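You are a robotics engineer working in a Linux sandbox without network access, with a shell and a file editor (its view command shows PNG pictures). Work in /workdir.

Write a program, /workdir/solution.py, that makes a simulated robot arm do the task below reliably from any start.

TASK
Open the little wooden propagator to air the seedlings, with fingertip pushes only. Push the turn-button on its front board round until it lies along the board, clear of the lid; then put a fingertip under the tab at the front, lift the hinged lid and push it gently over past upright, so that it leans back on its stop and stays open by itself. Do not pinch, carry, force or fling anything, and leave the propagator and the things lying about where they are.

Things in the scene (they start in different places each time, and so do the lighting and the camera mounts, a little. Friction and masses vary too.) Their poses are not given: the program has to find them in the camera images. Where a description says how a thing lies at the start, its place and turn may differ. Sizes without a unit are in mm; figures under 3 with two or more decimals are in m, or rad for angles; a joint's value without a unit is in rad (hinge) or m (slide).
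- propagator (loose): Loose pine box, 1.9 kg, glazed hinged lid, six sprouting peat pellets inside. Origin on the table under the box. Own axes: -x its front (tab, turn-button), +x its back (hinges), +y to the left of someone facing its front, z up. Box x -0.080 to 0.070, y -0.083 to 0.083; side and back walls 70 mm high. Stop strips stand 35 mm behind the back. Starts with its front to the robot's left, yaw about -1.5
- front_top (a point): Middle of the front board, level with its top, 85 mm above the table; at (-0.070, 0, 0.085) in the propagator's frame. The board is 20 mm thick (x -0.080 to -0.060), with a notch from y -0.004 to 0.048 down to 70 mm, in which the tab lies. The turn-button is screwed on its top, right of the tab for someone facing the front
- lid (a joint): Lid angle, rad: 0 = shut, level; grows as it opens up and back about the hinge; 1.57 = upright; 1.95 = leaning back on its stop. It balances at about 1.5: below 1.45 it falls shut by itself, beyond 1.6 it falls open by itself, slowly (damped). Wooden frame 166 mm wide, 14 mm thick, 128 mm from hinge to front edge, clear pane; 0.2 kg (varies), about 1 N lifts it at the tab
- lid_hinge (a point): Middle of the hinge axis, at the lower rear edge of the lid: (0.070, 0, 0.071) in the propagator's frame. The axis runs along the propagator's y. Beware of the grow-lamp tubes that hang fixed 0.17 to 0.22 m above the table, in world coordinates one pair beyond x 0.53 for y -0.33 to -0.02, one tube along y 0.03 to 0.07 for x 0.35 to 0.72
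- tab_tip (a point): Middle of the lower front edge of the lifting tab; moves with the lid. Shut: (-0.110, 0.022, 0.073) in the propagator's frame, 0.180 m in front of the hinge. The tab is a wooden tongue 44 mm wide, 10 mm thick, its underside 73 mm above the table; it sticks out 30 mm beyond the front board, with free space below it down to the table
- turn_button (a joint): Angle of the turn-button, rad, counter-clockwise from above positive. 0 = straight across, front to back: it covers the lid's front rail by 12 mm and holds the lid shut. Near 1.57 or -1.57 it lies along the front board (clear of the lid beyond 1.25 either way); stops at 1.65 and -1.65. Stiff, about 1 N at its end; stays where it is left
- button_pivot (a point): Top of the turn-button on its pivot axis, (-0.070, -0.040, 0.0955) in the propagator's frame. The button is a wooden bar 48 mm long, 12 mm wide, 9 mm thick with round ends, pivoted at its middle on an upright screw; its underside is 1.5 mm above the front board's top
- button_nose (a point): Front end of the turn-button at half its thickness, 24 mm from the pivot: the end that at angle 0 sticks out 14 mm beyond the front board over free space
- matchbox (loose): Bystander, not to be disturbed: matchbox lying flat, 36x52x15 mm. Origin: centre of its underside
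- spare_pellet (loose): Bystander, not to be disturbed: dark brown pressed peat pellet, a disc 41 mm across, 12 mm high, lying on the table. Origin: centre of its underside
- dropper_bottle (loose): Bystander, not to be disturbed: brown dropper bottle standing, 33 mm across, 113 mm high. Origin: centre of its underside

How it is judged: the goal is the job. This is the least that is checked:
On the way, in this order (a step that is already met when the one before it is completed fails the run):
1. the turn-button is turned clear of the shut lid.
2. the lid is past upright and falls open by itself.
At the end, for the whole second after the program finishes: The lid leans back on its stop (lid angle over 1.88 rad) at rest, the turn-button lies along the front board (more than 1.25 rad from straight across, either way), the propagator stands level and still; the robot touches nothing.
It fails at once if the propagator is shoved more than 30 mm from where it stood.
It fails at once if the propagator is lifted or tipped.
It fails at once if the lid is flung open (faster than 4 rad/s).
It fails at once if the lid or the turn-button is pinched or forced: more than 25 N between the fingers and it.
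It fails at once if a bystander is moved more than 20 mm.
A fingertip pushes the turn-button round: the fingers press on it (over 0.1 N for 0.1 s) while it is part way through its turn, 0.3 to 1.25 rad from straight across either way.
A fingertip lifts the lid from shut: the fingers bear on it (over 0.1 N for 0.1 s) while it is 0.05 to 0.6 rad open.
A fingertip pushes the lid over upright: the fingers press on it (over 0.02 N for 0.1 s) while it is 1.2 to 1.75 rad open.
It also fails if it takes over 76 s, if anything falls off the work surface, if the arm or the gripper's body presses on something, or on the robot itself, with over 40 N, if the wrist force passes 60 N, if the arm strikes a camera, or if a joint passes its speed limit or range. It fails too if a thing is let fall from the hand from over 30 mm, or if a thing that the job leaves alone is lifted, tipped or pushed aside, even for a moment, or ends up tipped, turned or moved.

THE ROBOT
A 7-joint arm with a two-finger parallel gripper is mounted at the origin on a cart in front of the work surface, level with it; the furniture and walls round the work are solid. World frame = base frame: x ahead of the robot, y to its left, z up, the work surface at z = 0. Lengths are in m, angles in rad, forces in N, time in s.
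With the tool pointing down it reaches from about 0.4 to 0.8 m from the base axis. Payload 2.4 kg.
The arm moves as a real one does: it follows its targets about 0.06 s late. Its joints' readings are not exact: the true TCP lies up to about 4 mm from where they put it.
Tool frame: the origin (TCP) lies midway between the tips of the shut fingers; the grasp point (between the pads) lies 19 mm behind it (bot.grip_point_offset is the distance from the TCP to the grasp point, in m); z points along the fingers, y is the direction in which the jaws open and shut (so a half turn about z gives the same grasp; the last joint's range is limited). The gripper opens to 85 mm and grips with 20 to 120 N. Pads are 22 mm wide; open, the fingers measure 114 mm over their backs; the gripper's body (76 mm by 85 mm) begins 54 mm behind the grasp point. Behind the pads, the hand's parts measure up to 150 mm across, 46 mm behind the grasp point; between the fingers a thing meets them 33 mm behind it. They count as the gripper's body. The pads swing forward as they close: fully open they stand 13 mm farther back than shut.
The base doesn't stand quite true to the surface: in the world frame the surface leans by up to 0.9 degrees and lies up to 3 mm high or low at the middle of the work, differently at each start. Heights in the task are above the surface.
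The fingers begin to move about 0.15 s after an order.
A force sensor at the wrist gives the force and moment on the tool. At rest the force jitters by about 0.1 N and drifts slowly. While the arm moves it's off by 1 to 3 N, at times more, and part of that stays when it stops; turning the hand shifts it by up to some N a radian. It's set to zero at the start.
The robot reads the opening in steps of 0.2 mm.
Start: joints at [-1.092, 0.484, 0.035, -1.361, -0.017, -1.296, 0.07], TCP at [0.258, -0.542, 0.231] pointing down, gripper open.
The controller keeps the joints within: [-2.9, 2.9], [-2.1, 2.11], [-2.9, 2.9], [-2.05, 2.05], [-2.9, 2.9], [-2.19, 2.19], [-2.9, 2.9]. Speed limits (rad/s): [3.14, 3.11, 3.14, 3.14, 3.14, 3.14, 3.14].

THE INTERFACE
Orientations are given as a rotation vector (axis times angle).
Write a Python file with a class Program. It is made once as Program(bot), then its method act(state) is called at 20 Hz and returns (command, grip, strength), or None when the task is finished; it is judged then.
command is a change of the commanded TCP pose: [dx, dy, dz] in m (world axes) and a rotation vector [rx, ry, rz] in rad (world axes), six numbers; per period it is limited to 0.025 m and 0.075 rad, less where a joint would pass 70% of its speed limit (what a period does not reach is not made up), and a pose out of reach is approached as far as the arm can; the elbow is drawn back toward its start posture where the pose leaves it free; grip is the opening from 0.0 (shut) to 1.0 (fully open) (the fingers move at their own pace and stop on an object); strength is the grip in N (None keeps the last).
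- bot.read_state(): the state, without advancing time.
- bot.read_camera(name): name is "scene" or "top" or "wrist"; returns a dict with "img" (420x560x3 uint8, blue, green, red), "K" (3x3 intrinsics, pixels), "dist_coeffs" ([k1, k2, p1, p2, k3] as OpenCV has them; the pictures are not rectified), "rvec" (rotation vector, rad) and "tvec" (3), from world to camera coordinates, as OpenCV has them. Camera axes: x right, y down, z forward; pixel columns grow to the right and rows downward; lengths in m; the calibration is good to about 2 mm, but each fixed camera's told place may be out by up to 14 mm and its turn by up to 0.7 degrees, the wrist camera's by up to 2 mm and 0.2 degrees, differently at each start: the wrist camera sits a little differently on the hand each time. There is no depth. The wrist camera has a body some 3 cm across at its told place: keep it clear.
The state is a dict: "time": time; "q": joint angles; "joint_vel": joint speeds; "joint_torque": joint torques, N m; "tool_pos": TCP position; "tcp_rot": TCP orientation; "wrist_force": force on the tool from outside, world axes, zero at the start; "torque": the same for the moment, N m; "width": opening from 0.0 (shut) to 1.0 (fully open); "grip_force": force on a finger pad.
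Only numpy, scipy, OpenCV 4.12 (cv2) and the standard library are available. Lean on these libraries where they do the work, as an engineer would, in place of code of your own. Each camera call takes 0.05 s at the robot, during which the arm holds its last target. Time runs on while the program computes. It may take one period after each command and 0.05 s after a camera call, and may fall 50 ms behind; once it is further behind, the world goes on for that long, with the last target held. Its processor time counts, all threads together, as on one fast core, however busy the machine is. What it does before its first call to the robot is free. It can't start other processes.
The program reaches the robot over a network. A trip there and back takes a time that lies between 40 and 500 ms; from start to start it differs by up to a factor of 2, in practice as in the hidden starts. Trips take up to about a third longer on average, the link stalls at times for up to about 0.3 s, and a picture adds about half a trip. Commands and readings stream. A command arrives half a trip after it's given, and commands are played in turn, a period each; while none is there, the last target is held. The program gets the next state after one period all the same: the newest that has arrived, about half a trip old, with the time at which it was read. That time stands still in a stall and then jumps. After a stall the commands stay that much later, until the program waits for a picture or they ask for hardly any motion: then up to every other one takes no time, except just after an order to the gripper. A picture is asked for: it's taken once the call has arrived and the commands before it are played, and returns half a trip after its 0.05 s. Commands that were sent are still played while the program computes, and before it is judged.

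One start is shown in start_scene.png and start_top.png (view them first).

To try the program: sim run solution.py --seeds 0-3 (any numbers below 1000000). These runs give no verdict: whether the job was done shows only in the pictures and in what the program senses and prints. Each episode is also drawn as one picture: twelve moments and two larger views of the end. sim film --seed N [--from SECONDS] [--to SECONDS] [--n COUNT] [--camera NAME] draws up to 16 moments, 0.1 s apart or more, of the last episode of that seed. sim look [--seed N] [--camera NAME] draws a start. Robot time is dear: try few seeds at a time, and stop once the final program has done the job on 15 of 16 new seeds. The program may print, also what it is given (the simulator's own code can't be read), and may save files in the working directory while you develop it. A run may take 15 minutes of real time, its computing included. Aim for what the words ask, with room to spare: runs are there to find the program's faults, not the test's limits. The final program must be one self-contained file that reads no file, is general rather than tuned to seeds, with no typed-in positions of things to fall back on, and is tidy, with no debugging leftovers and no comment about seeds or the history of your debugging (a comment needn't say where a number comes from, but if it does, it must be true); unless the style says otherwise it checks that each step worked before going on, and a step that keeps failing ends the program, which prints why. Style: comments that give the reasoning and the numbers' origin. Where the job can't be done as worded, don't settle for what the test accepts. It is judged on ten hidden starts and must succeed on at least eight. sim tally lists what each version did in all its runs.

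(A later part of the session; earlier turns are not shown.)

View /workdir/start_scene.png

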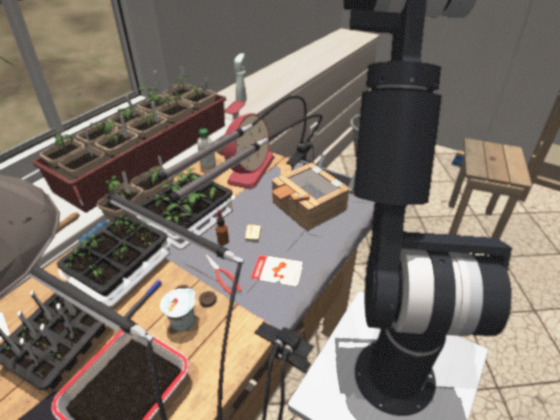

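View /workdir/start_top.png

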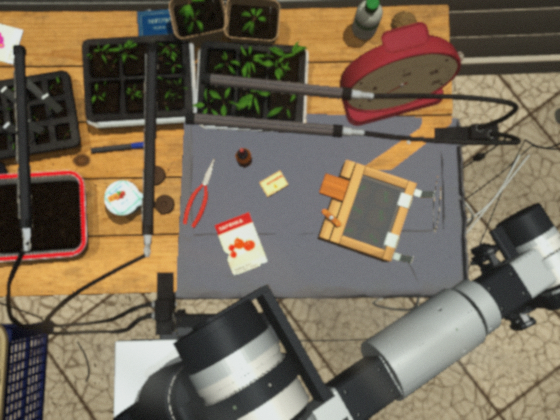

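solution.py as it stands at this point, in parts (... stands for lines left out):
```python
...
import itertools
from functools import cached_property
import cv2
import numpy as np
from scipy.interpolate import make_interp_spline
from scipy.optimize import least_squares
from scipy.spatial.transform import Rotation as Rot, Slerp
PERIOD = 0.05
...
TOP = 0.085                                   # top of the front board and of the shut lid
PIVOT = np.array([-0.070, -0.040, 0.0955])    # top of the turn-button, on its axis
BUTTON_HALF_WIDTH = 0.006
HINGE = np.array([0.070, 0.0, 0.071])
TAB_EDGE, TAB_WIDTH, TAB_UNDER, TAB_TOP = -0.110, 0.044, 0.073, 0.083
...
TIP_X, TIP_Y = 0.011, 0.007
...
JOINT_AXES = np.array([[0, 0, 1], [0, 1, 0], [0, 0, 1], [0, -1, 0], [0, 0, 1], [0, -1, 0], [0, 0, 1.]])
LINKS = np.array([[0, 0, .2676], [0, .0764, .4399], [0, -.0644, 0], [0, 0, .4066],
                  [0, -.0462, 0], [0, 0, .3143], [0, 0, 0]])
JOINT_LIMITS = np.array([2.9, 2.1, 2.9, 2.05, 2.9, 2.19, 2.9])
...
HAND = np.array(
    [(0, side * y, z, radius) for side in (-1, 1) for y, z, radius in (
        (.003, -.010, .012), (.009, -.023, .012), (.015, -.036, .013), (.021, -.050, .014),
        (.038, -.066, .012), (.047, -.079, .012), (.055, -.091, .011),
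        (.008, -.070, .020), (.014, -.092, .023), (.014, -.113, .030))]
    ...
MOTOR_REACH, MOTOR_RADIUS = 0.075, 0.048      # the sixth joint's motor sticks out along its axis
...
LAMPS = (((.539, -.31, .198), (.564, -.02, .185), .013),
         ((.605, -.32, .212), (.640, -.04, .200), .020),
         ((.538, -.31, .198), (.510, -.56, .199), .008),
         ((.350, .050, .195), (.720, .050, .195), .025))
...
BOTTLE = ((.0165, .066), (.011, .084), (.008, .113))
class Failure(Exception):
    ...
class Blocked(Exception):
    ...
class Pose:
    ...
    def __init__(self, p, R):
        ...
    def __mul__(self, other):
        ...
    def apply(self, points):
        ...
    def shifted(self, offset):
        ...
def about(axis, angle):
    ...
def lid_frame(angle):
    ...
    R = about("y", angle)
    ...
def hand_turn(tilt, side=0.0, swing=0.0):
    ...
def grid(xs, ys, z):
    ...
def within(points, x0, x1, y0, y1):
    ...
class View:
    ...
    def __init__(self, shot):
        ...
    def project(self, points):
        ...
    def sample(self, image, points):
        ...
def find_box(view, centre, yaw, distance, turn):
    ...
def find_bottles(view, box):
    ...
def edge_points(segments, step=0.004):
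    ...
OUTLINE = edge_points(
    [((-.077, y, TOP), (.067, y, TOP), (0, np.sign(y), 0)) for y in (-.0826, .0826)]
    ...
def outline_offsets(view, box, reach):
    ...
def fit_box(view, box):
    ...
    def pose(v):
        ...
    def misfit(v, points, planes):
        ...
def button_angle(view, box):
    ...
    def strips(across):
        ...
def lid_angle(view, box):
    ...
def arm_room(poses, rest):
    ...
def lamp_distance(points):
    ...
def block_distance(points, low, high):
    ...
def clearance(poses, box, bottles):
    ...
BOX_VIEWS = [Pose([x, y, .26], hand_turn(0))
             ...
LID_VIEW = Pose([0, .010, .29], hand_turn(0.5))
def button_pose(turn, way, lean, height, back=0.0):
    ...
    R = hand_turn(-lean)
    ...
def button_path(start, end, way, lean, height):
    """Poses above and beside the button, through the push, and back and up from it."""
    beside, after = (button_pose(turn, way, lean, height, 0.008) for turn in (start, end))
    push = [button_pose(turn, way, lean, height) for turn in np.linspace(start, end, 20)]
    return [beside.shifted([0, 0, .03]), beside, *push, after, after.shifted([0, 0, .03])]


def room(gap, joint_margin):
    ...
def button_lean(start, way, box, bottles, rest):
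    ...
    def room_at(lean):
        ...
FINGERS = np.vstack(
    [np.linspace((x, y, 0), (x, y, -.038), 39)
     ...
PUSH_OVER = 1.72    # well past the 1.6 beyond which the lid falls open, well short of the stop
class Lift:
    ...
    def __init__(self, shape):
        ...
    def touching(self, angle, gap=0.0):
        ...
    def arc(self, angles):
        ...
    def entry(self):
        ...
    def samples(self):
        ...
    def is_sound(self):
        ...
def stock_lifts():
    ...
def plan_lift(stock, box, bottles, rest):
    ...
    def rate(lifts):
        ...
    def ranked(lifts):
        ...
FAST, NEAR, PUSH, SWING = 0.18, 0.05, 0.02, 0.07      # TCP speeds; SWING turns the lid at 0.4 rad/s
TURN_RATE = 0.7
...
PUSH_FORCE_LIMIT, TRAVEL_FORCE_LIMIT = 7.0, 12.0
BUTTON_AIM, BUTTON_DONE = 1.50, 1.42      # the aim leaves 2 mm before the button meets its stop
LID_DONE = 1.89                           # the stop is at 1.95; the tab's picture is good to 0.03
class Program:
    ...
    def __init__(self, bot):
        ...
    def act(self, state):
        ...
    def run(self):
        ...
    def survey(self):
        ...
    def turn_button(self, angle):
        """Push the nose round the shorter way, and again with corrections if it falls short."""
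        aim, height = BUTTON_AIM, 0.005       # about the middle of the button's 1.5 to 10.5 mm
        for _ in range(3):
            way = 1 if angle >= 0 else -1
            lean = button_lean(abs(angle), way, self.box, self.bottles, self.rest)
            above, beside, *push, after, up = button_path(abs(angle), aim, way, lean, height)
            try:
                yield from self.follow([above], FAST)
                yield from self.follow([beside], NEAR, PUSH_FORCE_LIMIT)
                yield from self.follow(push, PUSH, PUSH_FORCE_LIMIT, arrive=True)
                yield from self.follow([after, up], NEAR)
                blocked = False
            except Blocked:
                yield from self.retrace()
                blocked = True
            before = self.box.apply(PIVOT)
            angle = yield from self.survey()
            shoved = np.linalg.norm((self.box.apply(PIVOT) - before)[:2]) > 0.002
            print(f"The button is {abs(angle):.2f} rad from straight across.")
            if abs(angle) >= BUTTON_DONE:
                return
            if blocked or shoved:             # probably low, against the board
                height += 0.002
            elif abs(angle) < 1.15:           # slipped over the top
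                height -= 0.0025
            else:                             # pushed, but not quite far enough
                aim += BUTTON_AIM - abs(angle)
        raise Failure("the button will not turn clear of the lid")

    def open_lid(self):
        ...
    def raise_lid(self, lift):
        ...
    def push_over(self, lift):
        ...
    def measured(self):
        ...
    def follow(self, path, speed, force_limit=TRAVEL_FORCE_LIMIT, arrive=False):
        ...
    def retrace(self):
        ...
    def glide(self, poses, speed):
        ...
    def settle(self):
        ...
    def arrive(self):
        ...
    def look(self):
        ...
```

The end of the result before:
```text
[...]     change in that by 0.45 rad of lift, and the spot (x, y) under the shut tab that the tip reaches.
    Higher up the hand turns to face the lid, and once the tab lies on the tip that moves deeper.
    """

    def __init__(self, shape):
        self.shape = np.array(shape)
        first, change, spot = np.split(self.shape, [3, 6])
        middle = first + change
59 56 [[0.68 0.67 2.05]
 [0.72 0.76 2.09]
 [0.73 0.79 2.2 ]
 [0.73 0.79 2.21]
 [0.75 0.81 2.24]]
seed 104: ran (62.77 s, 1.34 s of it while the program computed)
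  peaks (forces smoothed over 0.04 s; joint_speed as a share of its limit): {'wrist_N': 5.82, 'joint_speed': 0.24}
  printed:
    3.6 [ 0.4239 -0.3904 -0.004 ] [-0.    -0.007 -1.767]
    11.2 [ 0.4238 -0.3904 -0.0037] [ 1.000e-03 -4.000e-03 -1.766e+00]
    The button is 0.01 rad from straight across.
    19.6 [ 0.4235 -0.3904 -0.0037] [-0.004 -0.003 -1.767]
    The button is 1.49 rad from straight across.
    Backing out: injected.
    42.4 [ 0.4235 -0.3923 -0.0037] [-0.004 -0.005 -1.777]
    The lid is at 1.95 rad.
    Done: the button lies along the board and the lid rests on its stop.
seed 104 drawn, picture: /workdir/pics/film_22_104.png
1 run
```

```bash
cd /workdir; sim film --seed 104 --from 3.5 --to 11.2 --n 12 --camera wrist
```

```text
picture: /workdir/pics/part_6_104.png
```

View /workdir/pics/part_6_104.png

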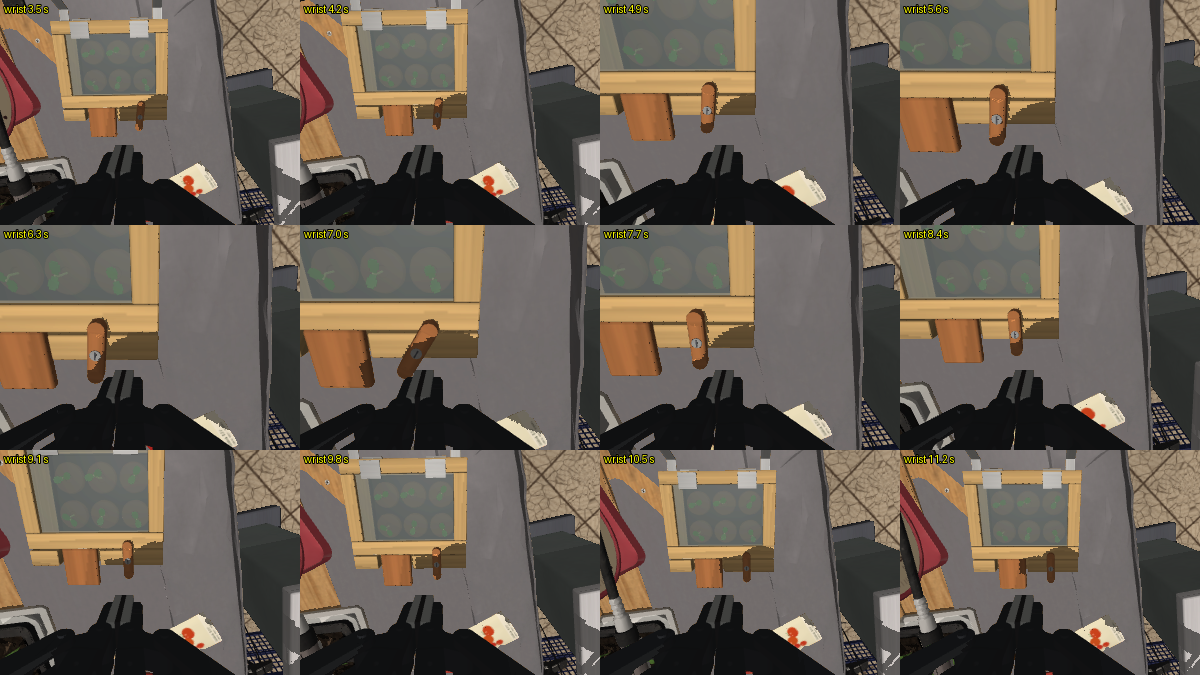

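```bash
cd /workdir; cat > dev/t14.py <<'E'
import sys,pickle,glob; sys.path.insert(0,'.')
from solution import *
np.set_printoptions(precision=1,suppress=True,linewidth=250)
for f in sorted(glob.glob('dev/logs/4*.pkl')+glob.glob('dev/logs/3*.pkl')):
    log,shots,boxes,segs=pickle.load(open(f,'rb')); b=Pose(boxes[0][1],Rot.from_rotvec(boxes[0][2]))
    k=[i for i,s in enumerate(segs) if len(s)==5][0]
    F=b.R.inv().apply([l[0]['wrist_force'] for l in log[segs[k][0]:segs[k+1][1]+3]]); F=F-F[:8].mean(0); F=F[:len(F)//3*3].reshape(-1,3,3).mean(1)
    print(f); print(F.T)
E
python3 dev/t14.py;  sim film --seed 104 --from 6.6 --to 7.7 --n 12 --camera wrist; python3 -c "
import cv2,glob,os,numpy as np
m=cv2.imread(sorted(glob.glob('pics/part*'),key=os.path.getmtime)[-1])
T=[cv2.resize((255*(m[r*225+85:r*225+185,c*300+75:c*300+175]/255)**.6).astype(np.uint8),None,fx=4,fy=4,interpolation=cv2.INTER_CUBIC) for r in range(3) for c in range(4)]
cv2.imwrite('m.png',np.vstack([np.hstack(T[i:i+4]) for i in (0,4,8)]))"
```

View /workdir/m.png

```text
dev/logs/3971_3588.pkl
[[ 0.1 -0.   0.   0.3  0.  -0.1  0.1  0.9  1.2  0.6  0.1 -0.5 -0.5 -0.8 -0.8 -0.8 -0.8 -0.9 -0.9 -1.1 -1.2 -1.5  0.3  0.2  0.   0.2]
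 [-0.4  0.2  0.3  0.1  0.1  0.1 -0.4 -1.5 -1.8 -2.2 -1.5 -1.3 -0.9 -0.9 -0.7 -0.3 -0.3 -0.2 -0.1  0.   0.   1.8  0.4  0.1  0.2  0.3]
 [ 0.1  0.  -0.1 -0.2 -0.   0.1  0.5  0.5  0.5  0.2 -0.2 -0.1 -0.1 -0.2  0.  -0.2 -0.2 -0.2 -0.2 -0.2 -0.2  0.1 -0.5 -0.5  0.   0.4]]
dev/logs/4023_3685.pkl
[[-0.   0.   0.  -0.  -0.1 -0.3  0.6  0.2 -0.2 -0.5 -0.8 -0.8 -0.7 -0.7 -0.8 -0.9 -1.  -0.8  0.3  0.2  0.3  0.1 -0.   0.3]
 [-0.2  0.1  0.2  0.4  0.5  1.2  2.   1.8  1.4  1.6  1.1  1.2  1.2  1.2  1.1  1.   0.7  0.2  0.2  0.4  0.4  0.5  0.4  0.3]
 [ 0.1 -0.1  0.   0.3  0.2  1.8  1.6  0.3  0.4  0.1  0.1 -0.  -0.  -0.1 -0.1 -0.5 -0.1  0.3 -0.  -0.  -0.5 -0.1 -0.1 -0.3]]
dev/logs/4050_3300.pkl
[[ 0.1 -0.1  0.1  0.1 -0.9 -1.6 -0.6 -0.1 -0.4 -0.4 -0.2 -0.6 -1.  -0.9 -1.  -1.2 -1.1 -1.  -1.   0.3  0.2  0.1  0.  -0.1 -0.2]
 [ 0.  -0.1  0.1  0.9  1.5  1.1  1.3  1.3  1.2  1.8  1.7  1.3  1.2  1.1  1.2  1.3  1.3  1.2  1.3  0.1  0.  -0.5 -0.   0.1  0.1]
 [-0.1  0.   0.1  0.  -0.2 -0.1 -0.5  0.4  0.2  0.2  0.2 -0.2  0.1 -0.1  0.   0.2  0.1  0.2  0.2  0.3 -0.  -0.  -0.1 -0.   0.2]]
dev/logs/4071_3381.pkl
[[-0.4  0.3 -0.1 -0.2 -0.2 -0.1 -0.3 -0.6 -0.8 -0.6 -0.1 -0.4 -0.6 -1.1 -1.3 -1.1 -1.  -1.  -1.  -0.8  0.1 -0.1 -0.   0.1  0.2]
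 [ 0.  -0.1  0.1  0.1 -0.1 -0.2 -0.3 -1.4 -1.1 -0.8 -1.8 -1.7 -1.3 -1.1 -1.  -0.8 -0.8 -0.8 -0.7 -0.6 -0.   0.3  0.  -0.2  0.2]
 [ 0.2 -0.2 -0.   0.2  0.2 -0.  -0.2 -0.  -0.2  0.1  0.1  0.1 -0.2  0.1  0.2  0.3  0.1  0.1  0.  -0.1 -0.1  0.2  0.3 -0.1 -0.1]]
dev/logs/4291_3558.pkl
[[-0.2 -0.   0.4  0.3  0.2  0.1  0.5  0.2  0.1  0.1 -0.3 -0.4 -0.9 -0.7 -0.9 -0.9 -1.  -1.1 -0.9  0.   0.1  0.2  0.2  0.2]
 [ 0.1 -0.1 -0.1 -0.3 -0.1 -0.3 -1.8 -1.8 -2.  -2.1 -1.4 -1.  -0.7 -0.8 -0.9 -0.5 -0.3 -0.3 -0.2  0.   0.1  0.1  0.1  0.1]
 [ 0.  -0.  -0.   0.1 -0.1 -0.1  0.1 -0.1  0.  -0.1  0.2 -0.1 -0.2  0.1  0.1  0.1  0.  -0.  -0.1 -0.1 -0.3  0.3  0.1 -0.4]]
picture: /workdir/pics/part_7_104.png
Traceback (most recent call last):
  File "/workdir/dev/t14.py", line 6, in <module>
    k=[i for i,s in enumerate(segs) if len(s)==5][0]
      ~~~~~~~~~~~~~~~~~~~~~~~~~~~~~~~~~~~~~~~~~~~^^^
IndexError: list index out of range
```

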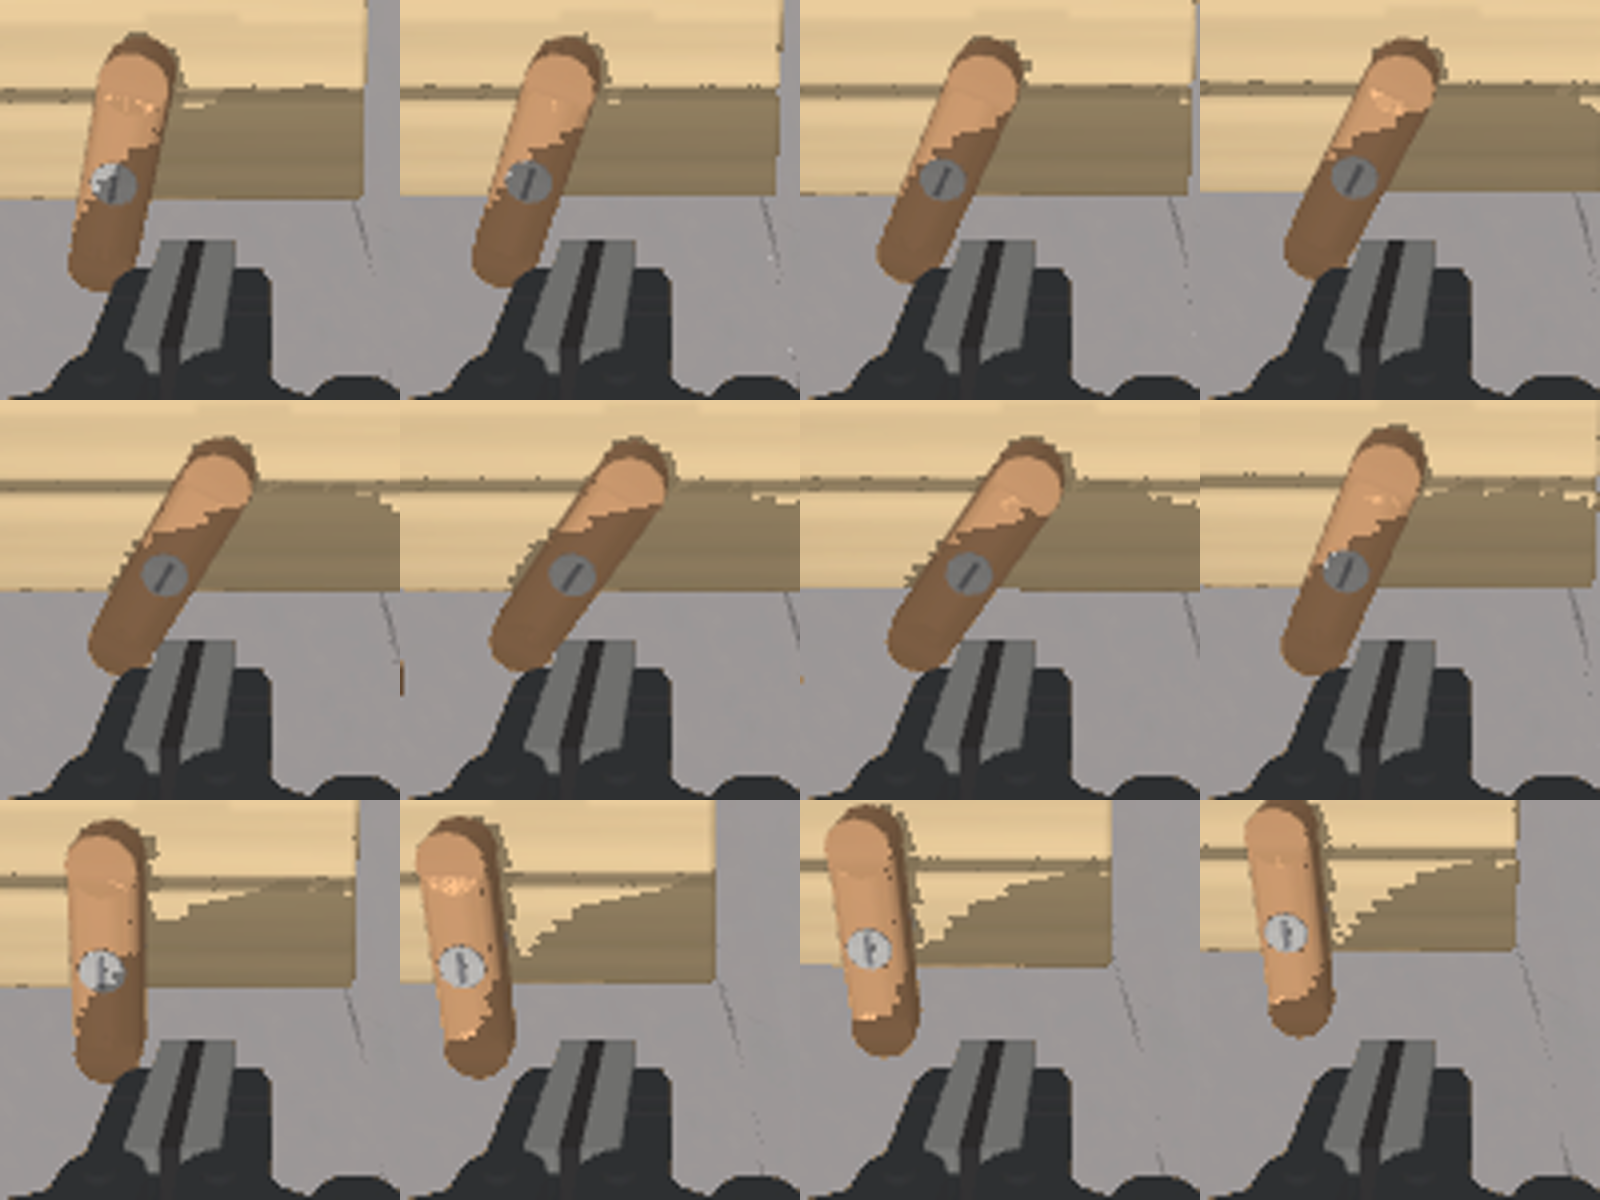

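```bash
cd /workdir; python3 - <<'E'
s=open('solution.py').read()
def rep(a,b):
    global s
    assert s.count(a)==1,a
    s=s.replace(a,b)
rep('''    beside, after = (button_pose(turn, way, lean, height, 0.008) for turn in (start, end))
''','''    # The finger's back stands 6.5 mm proud of the pad, at about the level of the button's top.
    beside = button_pose(start, way, lean, height, back=0.012)
    after = button_pose(end, way, lean, height, back=0.008)
''')
rep("aim, height = BUTTON_AIM, 0.005       # about the middle of the button's 1.5 to 10.5 mm","aim, height = BUTTON_AIM, 0.0055      # 5 mm to spare both to the board and to the button's top")
open('solution.py','w').write(s)
E
sim run solution.py --seeds 200-203; sim run solution.py --seeds 204-207
```

```text
seed 200: ran (34.79 s, 2.19 s of it while the program computed)
  peaks (forces smoothed over 0.04 s; joint_speed as a share of its limit): {'wrist_N': 2.07, 'joint_speed': 0.23}
  printed:
    The button is 1.57 rad from straight across.
    The lid is at 1.97 rad.
    Done: the button lies along the board and the lid rests on its stop.
seed 201: ran (32.06 s, 0.94 s of it while the program computed)
  peaks (forces smoothed over 0.04 s; joint_speed as a share of its limit): {'wrist_N': 1.94, 'joint_speed': 0.37}
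  printed:
    The button is 1.51 rad from straight across.
    The lid is at 1.96 rad.
    Done: the button lies along the board and the lid rests on its stop.
seed 202: ran (32.34 s, 0.96 s of it while the program computed)
  peaks (forces smoothed over 0.04 s; joint_speed as a share of its limit): {'wrist_N': 2.69, 'joint_speed': 0.42}
  printed:
    The button is 1.42 rad from straight across.
    The lid is at 1.95 rad.
    Done: the button lies along the board and the lid rests on its stop.
seed 203: ran (17.3 s, 2.69 s of it while the program computed)
  peaks (forces smoothed over 0.04 s; joint_speed as a share of its limit): {'wrist_N': 2.69, 'joint_speed': 0.22}
  printed:
    The button is 1.52 rad from straight across.
    Giving up: no room for the hand at the tab between lamp, bottle and the arm's reach
seed 200 drawn, picture: /workdir/pics/film_26_200.png
seed 201 drawn, picture: /workdir/pics/film_26_201.png
seed 202 drawn, picture: /workdir/pics/film_26_202.png
seed 203 drawn, picture: /workdir/pics/film_26_203.png
4 run
seed 204: ran (35.14 s, 1.0 s of it while the program computed)
  peaks (forces smoothed over 0.04 s; joint_speed as a share of its limit): {'wrist_N': 1.99, 'joint_speed': 0.38}
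  printed:
    The button is 1.49 rad from straight across.
    The lid is at 1.96 rad.
    Done: the button lies along the board and the lid rests on its stop.
seed 205: ran (32.27 s, 1.15 s of it while the program computed)
  peaks (forces smoothed over 0.04 s; joint_speed as a share of its limit): {'wrist_N': 2.78, 'joint_speed': 0.32}
  printed:
    The button is 1.56 rad from straight across.
    The lid is at 1.94 rad.
    Done: the button lies along the board and the lid rests on its stop.
seed 206: ran (31.35 s, 1.12 s of it while the program computed)
  peaks (forces smoothed over 0.04 s; joint_speed as a share of its limit): {'wrist_N': 2.31, 'joint_speed': 0.38}
  printed:
    The button is 1.56 rad from straight across.
    The lid is at 1.96 rad.
    Done: the button lies along the board and the lid rests on its stop.
seed 207: ran (29.39 s, 1.01 s of it while the program computed)
  peaks (forces smoothed over 0.04 s; joint_speed as a share of its limit): {'wrist_N': 2.31, 'joint_speed': 0.35}
  printed:
    The button is 1.51 rad from straight across.
    The lid is at 1.96 rad.
    Done: the button lies along the board and the lid rests on its stop.
seed 204 drawn, picture: /workdir/pics/film_30_204.png
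seed 205 drawn, picture: /workdir/pics/film_30_205.png
seed 206 drawn, picture: /workdir/pics/film_30_206.png
seed 207 drawn, picture: /workdir/pics/film_30_207.png
4 run
```

View /workdir/pics/film_26_203.png

```bash
cd /workdir; cat solution.py > dev/probe5.py; cat >> dev/probe5.py <<'E'
import pickle
_P=Program
class Program(_P):
    def turn_button(s,a):
        print(s.box.p,s.box.R.as_euler('xyz'),s.bottles); pickle.dump((s.box.p,s.box.R.as_rotvec(),s.bottles),open('dev/s203.pkl','wb')); raise Failure('probe only'); yield
E
sim run dev/probe5.py --seeds 203
```

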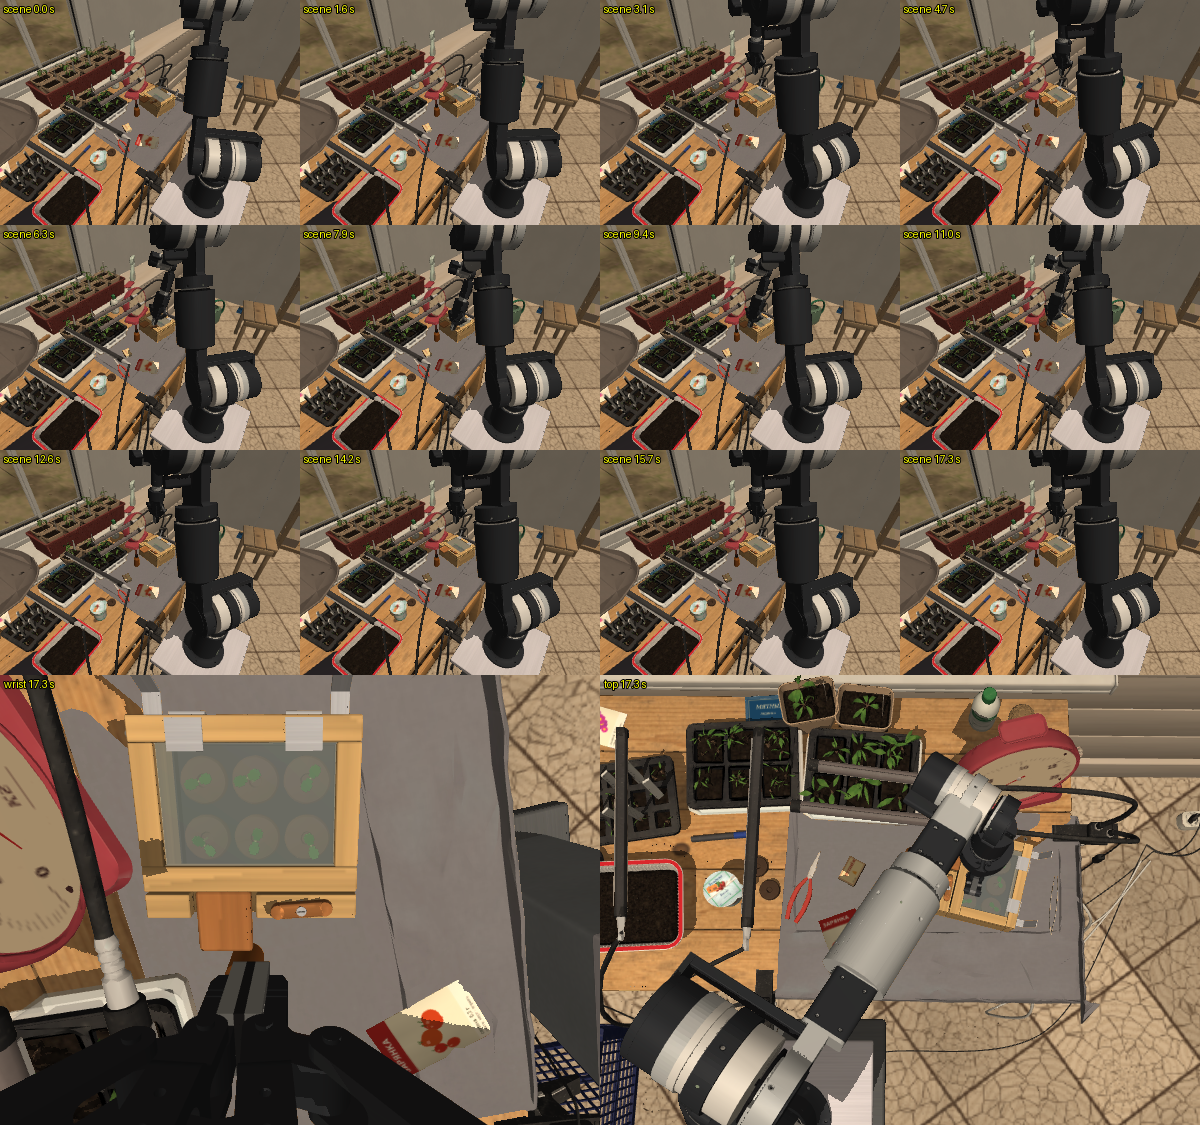

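```text
seed 203: ran (6.51 s, 0.24 s of it while the program computed)
  peaks (forces smoothed over 0.04 s; joint_speed as a share of its limit): {'wrist_N': 0.76, 'joint_speed': 0.22}
  printed:
    [ 4.63421575e-01 -3.77750440e-01 -4.09360824e-04] [ 0.00942392 -0.019146   -1.79514018] [[-0.24  -0.134  0.   ]
     [-0.152  0.012  0.   ]]
    Giving up: probe only
seed 203 drawn, picture: /workdir/pics/film_31_203.png
1 run
```

```bash
cd /workdir; cat > dev/t15.py <<'E'
import sys,pickle,time; sys.path.insert(0,'.')
import solution as S
from solution import *
np.set_printoptions(precision=3,suppress=True,linewidth=170)
rest=pickle.load(open('dev/p0.pkl','rb'))[0]['q']; p,r,B=pickle.load(open('dev/s203.pkl','rb')); b=Pose(p,Rot.from_rotvec(r))
def why(o):
    c=np.array([p.apply(HAND[:,:3]) for p in o.samples]); ld=lamp_distance(b.apply(c))-HAND[:,3]; i,j=np.unravel_index(ld.argmin(),ld.shape)
    out=np.linalg.norm(c[...,:2]-B[1][:2],axis=-1); bd=np.min([np.hypot(np.maximum(out-r,0),np.maximum(c[...,2]-t,0)) for r,t in BOTTLE],0)-HAND[:,3]; k,l=np.unravel_index(bd.argmin(),bd.shape)
    print(o.shape,'room %.2f q %.2f lamp %.3f'%(o.room,o.margin,ld.min()),i,HAND[j,:3],'bottle %.3f'%bd.min(),k,HAND[l,:3])
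L=stock_lifts(); why(plan_lift(L,b,B,rest))
rng=np.random.default_rng(1); X=[]
while len(X)<1500:
    l=Lift([rng.uniform(.25,.8),rng.uniform(-2.2,1.6),rng.uniform(-.7,.7),0,0,0,rng.uniform(-.112,-.095),rng.uniform(.004,.04)])
    if l.is_sound(): X.append(l)
for lo,hi in ((-2.3,-1.6),(-1.6,-1.2),(-1.2,-.7),(-.7,-.2),(-.2,.3),(.3,1.7)):
    Y=[l for l in X if lo<l.shape[1]<hi]
    if Y: print(lo,hi,len(Y),end=' '); why(plan_lift(Y,b,B,rest))
E
time OMP_NUM_THREADS=1 python3 dev/t15.py
```

```text
[ 0.409 -1.281  0.282 -0.112  0.073  0.297 -0.099  0.007] room -0.15 q 0.01 lamp 0.001 1 [ 0.081  0.019 -0.143] bottle -0.002 1 [ 0.    -0.021 -0.05 ]
-2.3 -1.6 4 [ 0.527 -1.27   0.574 -0.025  0.466 -0.302 -0.098  0.006] room -0.41 q -0.01 lamp -0.004 2 [ 0.    -0.055 -0.091] bottle -0.008 1 [ 0.    -0.021 -0.05 ]
-1.6 -1.2 31 [ 0.412 -1.288  0.351  0.109  0.155  0.227 -0.094  0.005] room -0.15 q 0.01 lamp -0.001 1 [ 0.081  0.019 -0.143] bottle -0.003 1 [ 0.    -0.038 -0.066]
-1.2 -0.7 99 [ 0.393 -1.281  0.255 -0.074 -0.059 -0.025 -0.102  0.008] room -0.12 q 0.02 lamp -0.001 1 [ 0.081  0.019 -0.143] bottle -0.002 1 [ 0.    -0.021 -0.05 ]
-0.7 -0.2 325 [ 0.356 -0.02  -0.325  0.039  0.025 -0.088 -0.101  0.005] room -0.22 q 0.01 lamp 0.004 5 [ 0.    -0.055 -0.091] bottle -0.004 1 [ 0.    -0.014 -0.092]
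-0.2 0.3 663 [ 0.312 -0.11  -0.326 -0.005  0.057 -0.007 -0.102  0.01 ] room -0.18 q 0.01 lamp 0.001 5 [ 0.    -0.055 -0.091] bottle -0.004 14 [ 0.    -0.038 -0.066]
0.3 1.7 378 [ 0.375  0.041 -0.363  0.304 -0.268  0.213 -0.101  0.005] room -0.25 q 0.01 lamp -0.005 6 [ 0.    -0.055 -0.091] bottle -0.005 14 [ 0.    -0.021 -0.05 ]

real	0m45.056s
user	0m44.939s
sys	0m0.100s
```

```bash
cd /workdir; sim run solution.py --seeds 208-211; sim run solution.py --seeds 212-215
```

```text
seed 208: ran (34.24 s, 2.04 s of it while the program computed)
  peaks (forces smoothed over 0.04 s; joint_speed as a share of its limit): {'wrist_N': 2.36, 'joint_speed': 0.22}
  printed:
    The button is 1.56 rad from straight across.
    The lid is at 1.95 rad.
    Done: the button lies along the board and the lid rests on its stop.
seed 209: ran (30.56 s, 0.95 s of it while the program computed)
  peaks (forces smoothed over 0.04 s; joint_speed as a share of its limit): {'wrist_N': 1.91, 'joint_speed': 0.38}
  printed:
    The button is 1.52 rad from straight across.
    The lid is at 1.96 rad.
    Done: the button lies along the board and the lid rests on its stop.
seed 210: ran (30.45 s, 0.96 s of it while the program computed)
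  peaks (forces smoothed over 0.04 s; joint_speed as a share of its limit): {'wrist_N': 1.67, 'joint_speed': 0.35}
  printed:
    The button is 1.51 rad from straight across.
    The lid is at 1.95 rad.
    Done: the button lies along the board and the lid rests on its stop.
seed 211: ran (30.47 s, 0.96 s of it while the program computed)
  peaks (forces smoothed over 0.04 s; joint_speed as a share of its limit): {'wrist_N': 1.99, 'joint_speed': 0.29}
  printed:
    The button is 1.54 rad from straight across.
    The lid is at 1.95 rad.
    Done: the button lies along the board and the lid rests on its stop.
seed 208 drawn, picture: /workdir/pics/film_35_208.png
seed 209 drawn, picture: /workdir/pics/film_35_209.png
seed 210 drawn, picture: /workdir/pics/film_35_210.png
seed 211 drawn, picture: /workdir/pics/film_35_211.png
4 run
seed 212: ran (38.18 s, 1.07 s of it while the program computed)
  peaks (forces smoothed over 0.04 s; joint_speed as a share of its limit): {'wrist_N': 2.73, 'joint_speed': 0.41}
  printed:
    The button is 1.35 rad from straight across.
    The button is 1.55 rad from straight across.
    The lid is at 1.95 rad.
    Done: the button lies along the board and the lid rests on its stop.
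seed 213: ran (30.32 s, 0.97 s of it while the program computed)
  peaks (forces smoothed over 0.04 s; joint_speed as a share of its limit): {'wrist_N': 1.85, 'joint_speed': 0.36}
  printed:
    The button is 1.50 rad from straight across.
    The lid is at 1.94 rad.
    Done: the button lies along the board and the lid rests on its stop.
seed 214: ran (30.11 s, 0.96 s of it while the program computed)
  peaks (forces smoothed over 0.04 s; joint_speed as a share of its limit): {'wrist_N': 2.28, 'joint_speed': 0.41}
  printed:
    The button is 1.51 rad from straight across.
    The lid is at 1.95 rad.
    Done: the button lies along the board and the lid rests on its stop.
seed 215: ran (31.3 s, 0.99 s of it while the program computed)
  peaks (forces smoothed over 0.04 s; joint_speed as a share of its limit): {'wrist_N': 4.01, 'joint_speed': 0.35}
  printed:
    The button is 1.55 rad from straight across.
    The lid is at 1.96 rad.
    Done: the button lies along the board and the lid rests on its stop.
seed 212 drawn, picture: /workdir/pics/film_39_212.png
seed 213 drawn, picture: /workdir/pics/film_39_213.png
seed 214 drawn, picture: /workdir/pics/film_39_214.png
seed 215 drawn, picture: /workdir/pics/film_39_215.png
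4 run
```

```bash
cd /workdir; python3 - <<'E'
import subprocess,cv2,numpy as np
T={200:34.7,201:32,202:32.3,203:17.2,204:35.1,205:32.2,206:31.3,207:29.3,208:34.2,209:30.5,210:30.4,211:30.4,212:38.1,213:30.3,214:30.1,215:31.2}
R=[]
for s,t in T.items():
    f=subprocess.run(f'sim film --seed {s} --from 0 --to {t} --n 2 --camera scene',shell=True,capture_output=True,text=True).stdout.split()[-1]
    m=cv2.imread(f); a,b=m[140:340,190:400],m[140:340,790:1000]
    d=np.clip(cv2.absdiff(a,b).astype(int)*3,0,255).astype(np.uint8); b=b.copy(); cv2.putText(b,str(s),(2,16),0,.55,(0,255,255),2)
    R.append(cv2.resize(np.hstack([b,d]),None,fx=1.9,fy=1.9,interpolation=cv2.INTER_CUBIC))
for k in (0,1): cv2.imwrite(f'dev/end{k}.png',np.vstack([np.hstack(R[i:i+2]) for i in range(8*k,8*k+8,2)]))
E
sim tally; grep -nE "seed|pickle|open\(|debug" solution.py
```

View /workdir/dev/end0.png

View /workdir/dev/end1.png

```text
versions 1-1: 1 runs
version 2, dev/probe1.py: 1 runs, on seeds 11; peak wrist force 1 N, highest fall 0 mm, largest shift of a thing to be left alone 0 mm
version 3, dev/probe2.py: 1 runs, on seeds 22; peak wrist force 14 N, highest fall 0 mm, largest shift of a thing to be left alone 0 mm
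version 4, dev/probe3.py: 1 runs, on seeds 22; peak wrist force 1 N, highest fall 0 mm, largest shift of a thing to be left alone 0 mm
version 5, dev/trial.py: 1 runs, on seeds 22; peak wrist force 2 N, highest fall 0 mm, largest shift of a thing to be left alone 0 mm
version 6, dev/trial.py: 3 runs, on seeds 11,19,44; peak wrist force 3 N, highest fall 0 mm, largest shift of a thing to be left alone 0 mm
version 7, dev/trial.py: 3 runs, on seeds 15,19,33; peak wrist force 5 N, highest fall 0 mm, largest shift of a thing to be left alone 4 mm
version 8, dev/trial.py: 6 runs, on seeds 19,33,100-103; peak wrist force 4 N, highest fall 0 mm, largest shift of a thing to be left alone 0 mm
version 9, dev/probe4.py: 3 runs, on seeds 100-102; peak wrist force 8 N, highest fall 0 mm, largest shift of a thing to be left alone 0 mm
version 10, dev/trial.py: 1 runs, on seeds 103; peak wrist force 2 N, highest fall 0 mm, largest shift of a thing to be left alone 0 mm
version 11, dev/inject.py: 1 runs, on seeds 104; peak wrist force 6 N, highest fall 0 mm, largest shift of a thing to be left alone 2 mm
version 12, solution.py as it stands: 16 runs, on seeds 200-215; peak wrist force 4 N, highest fall 0 mm, largest shift of a thing to be left alone 0 mm
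version 13, dev/probe5.py: 1 runs, on seeds 203; peak wrist force 1 N, highest fall 0 mm, largest shift of a thing to be left alone 0 mm
```

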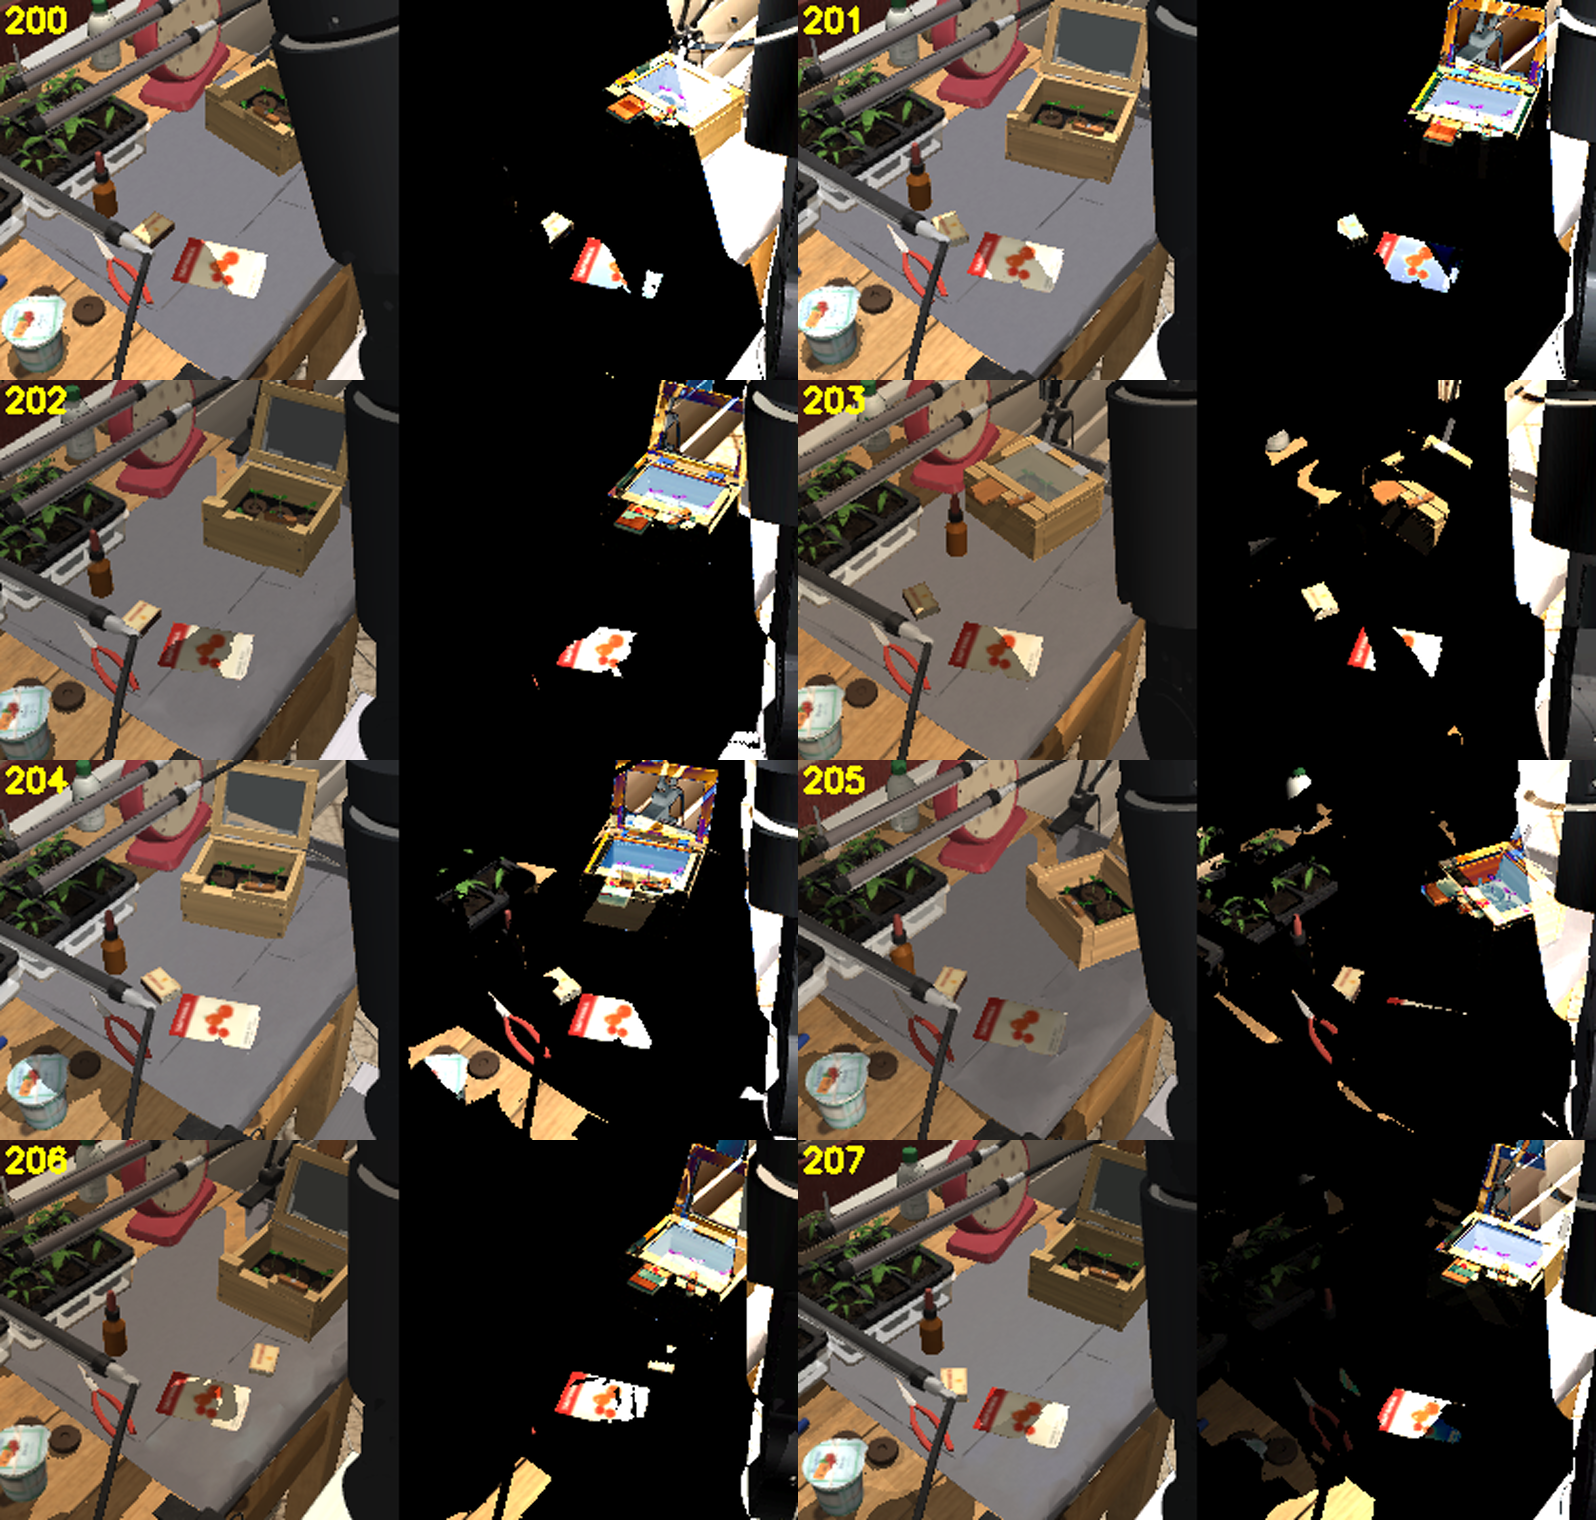

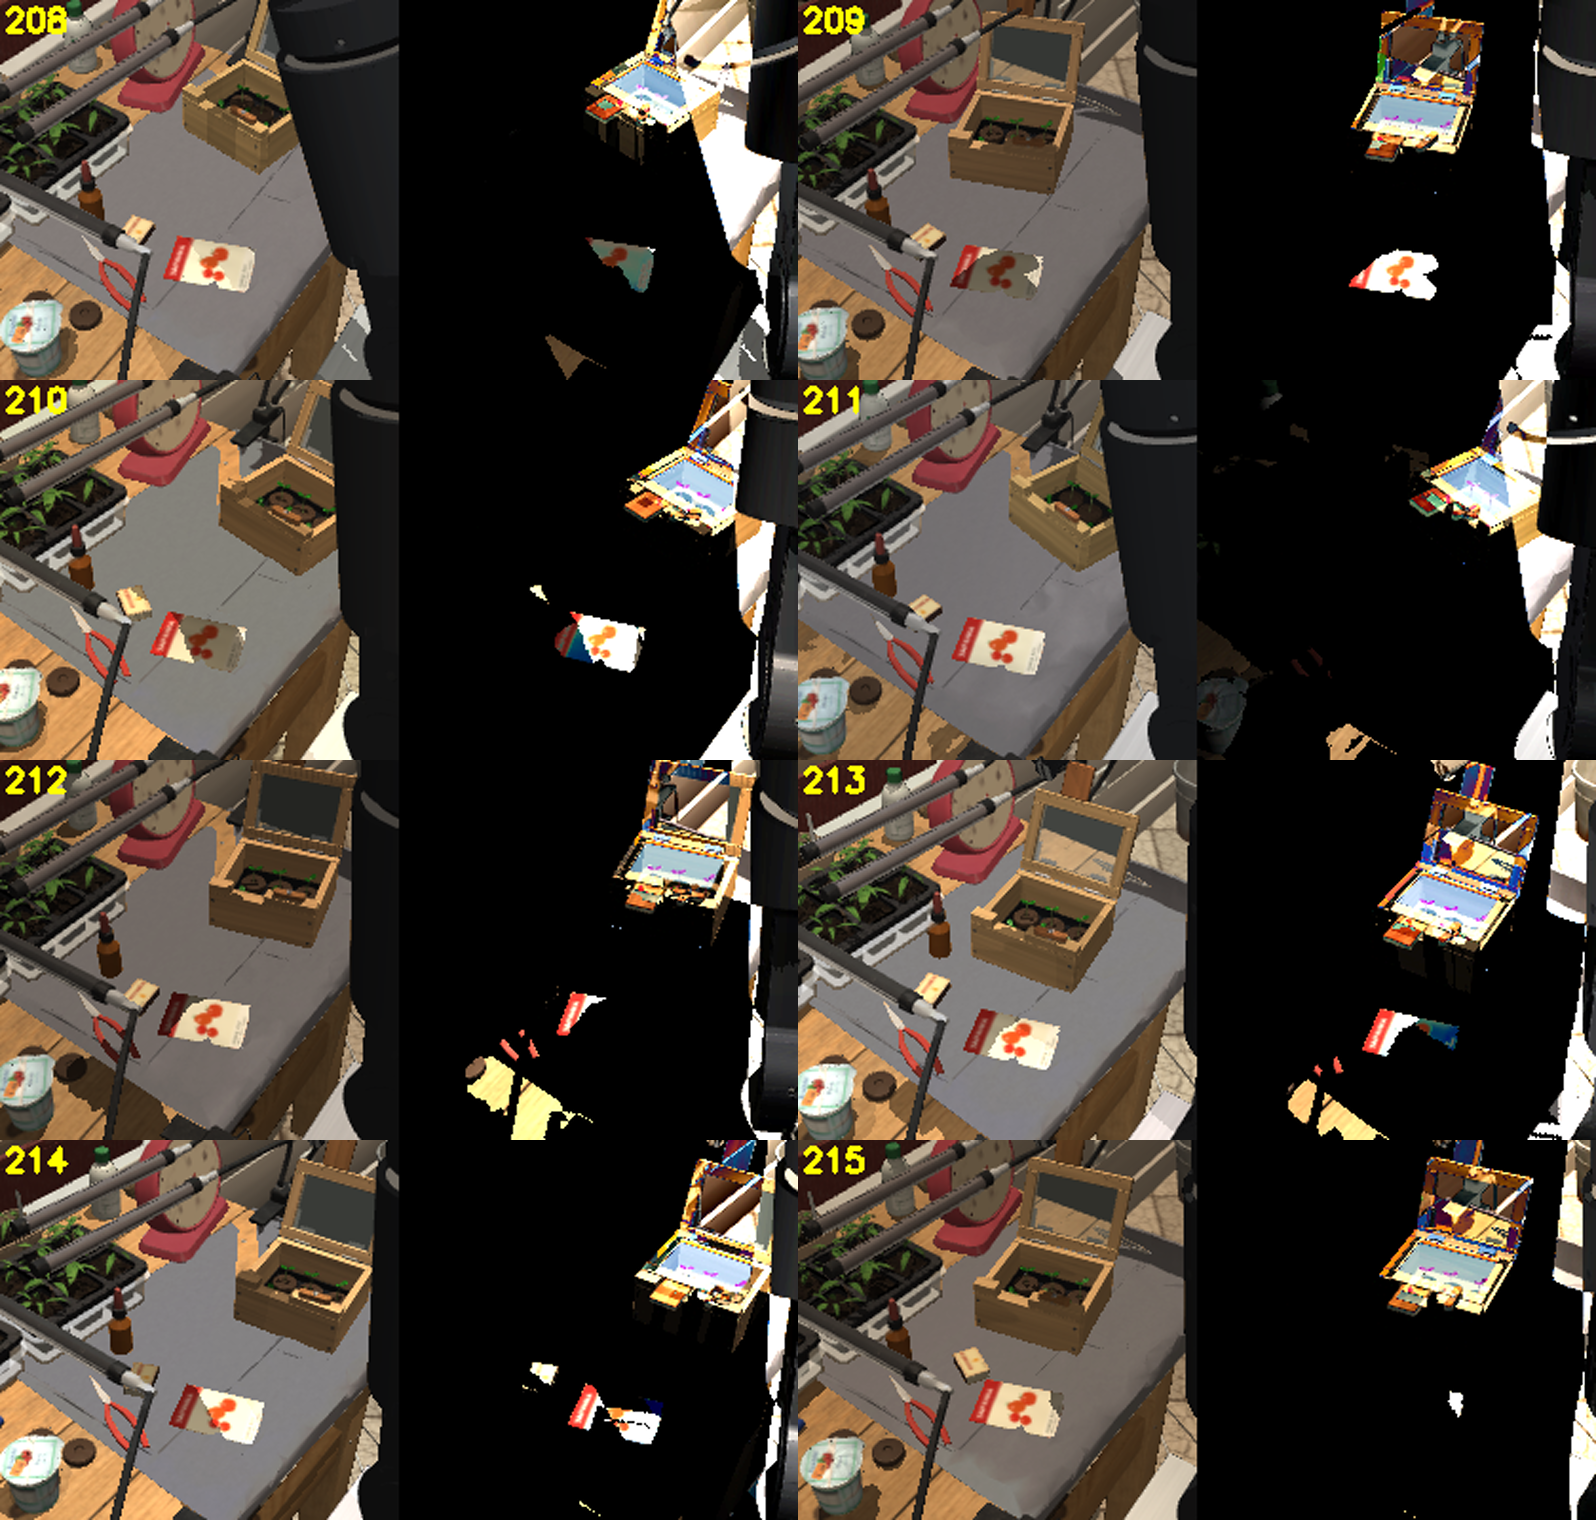

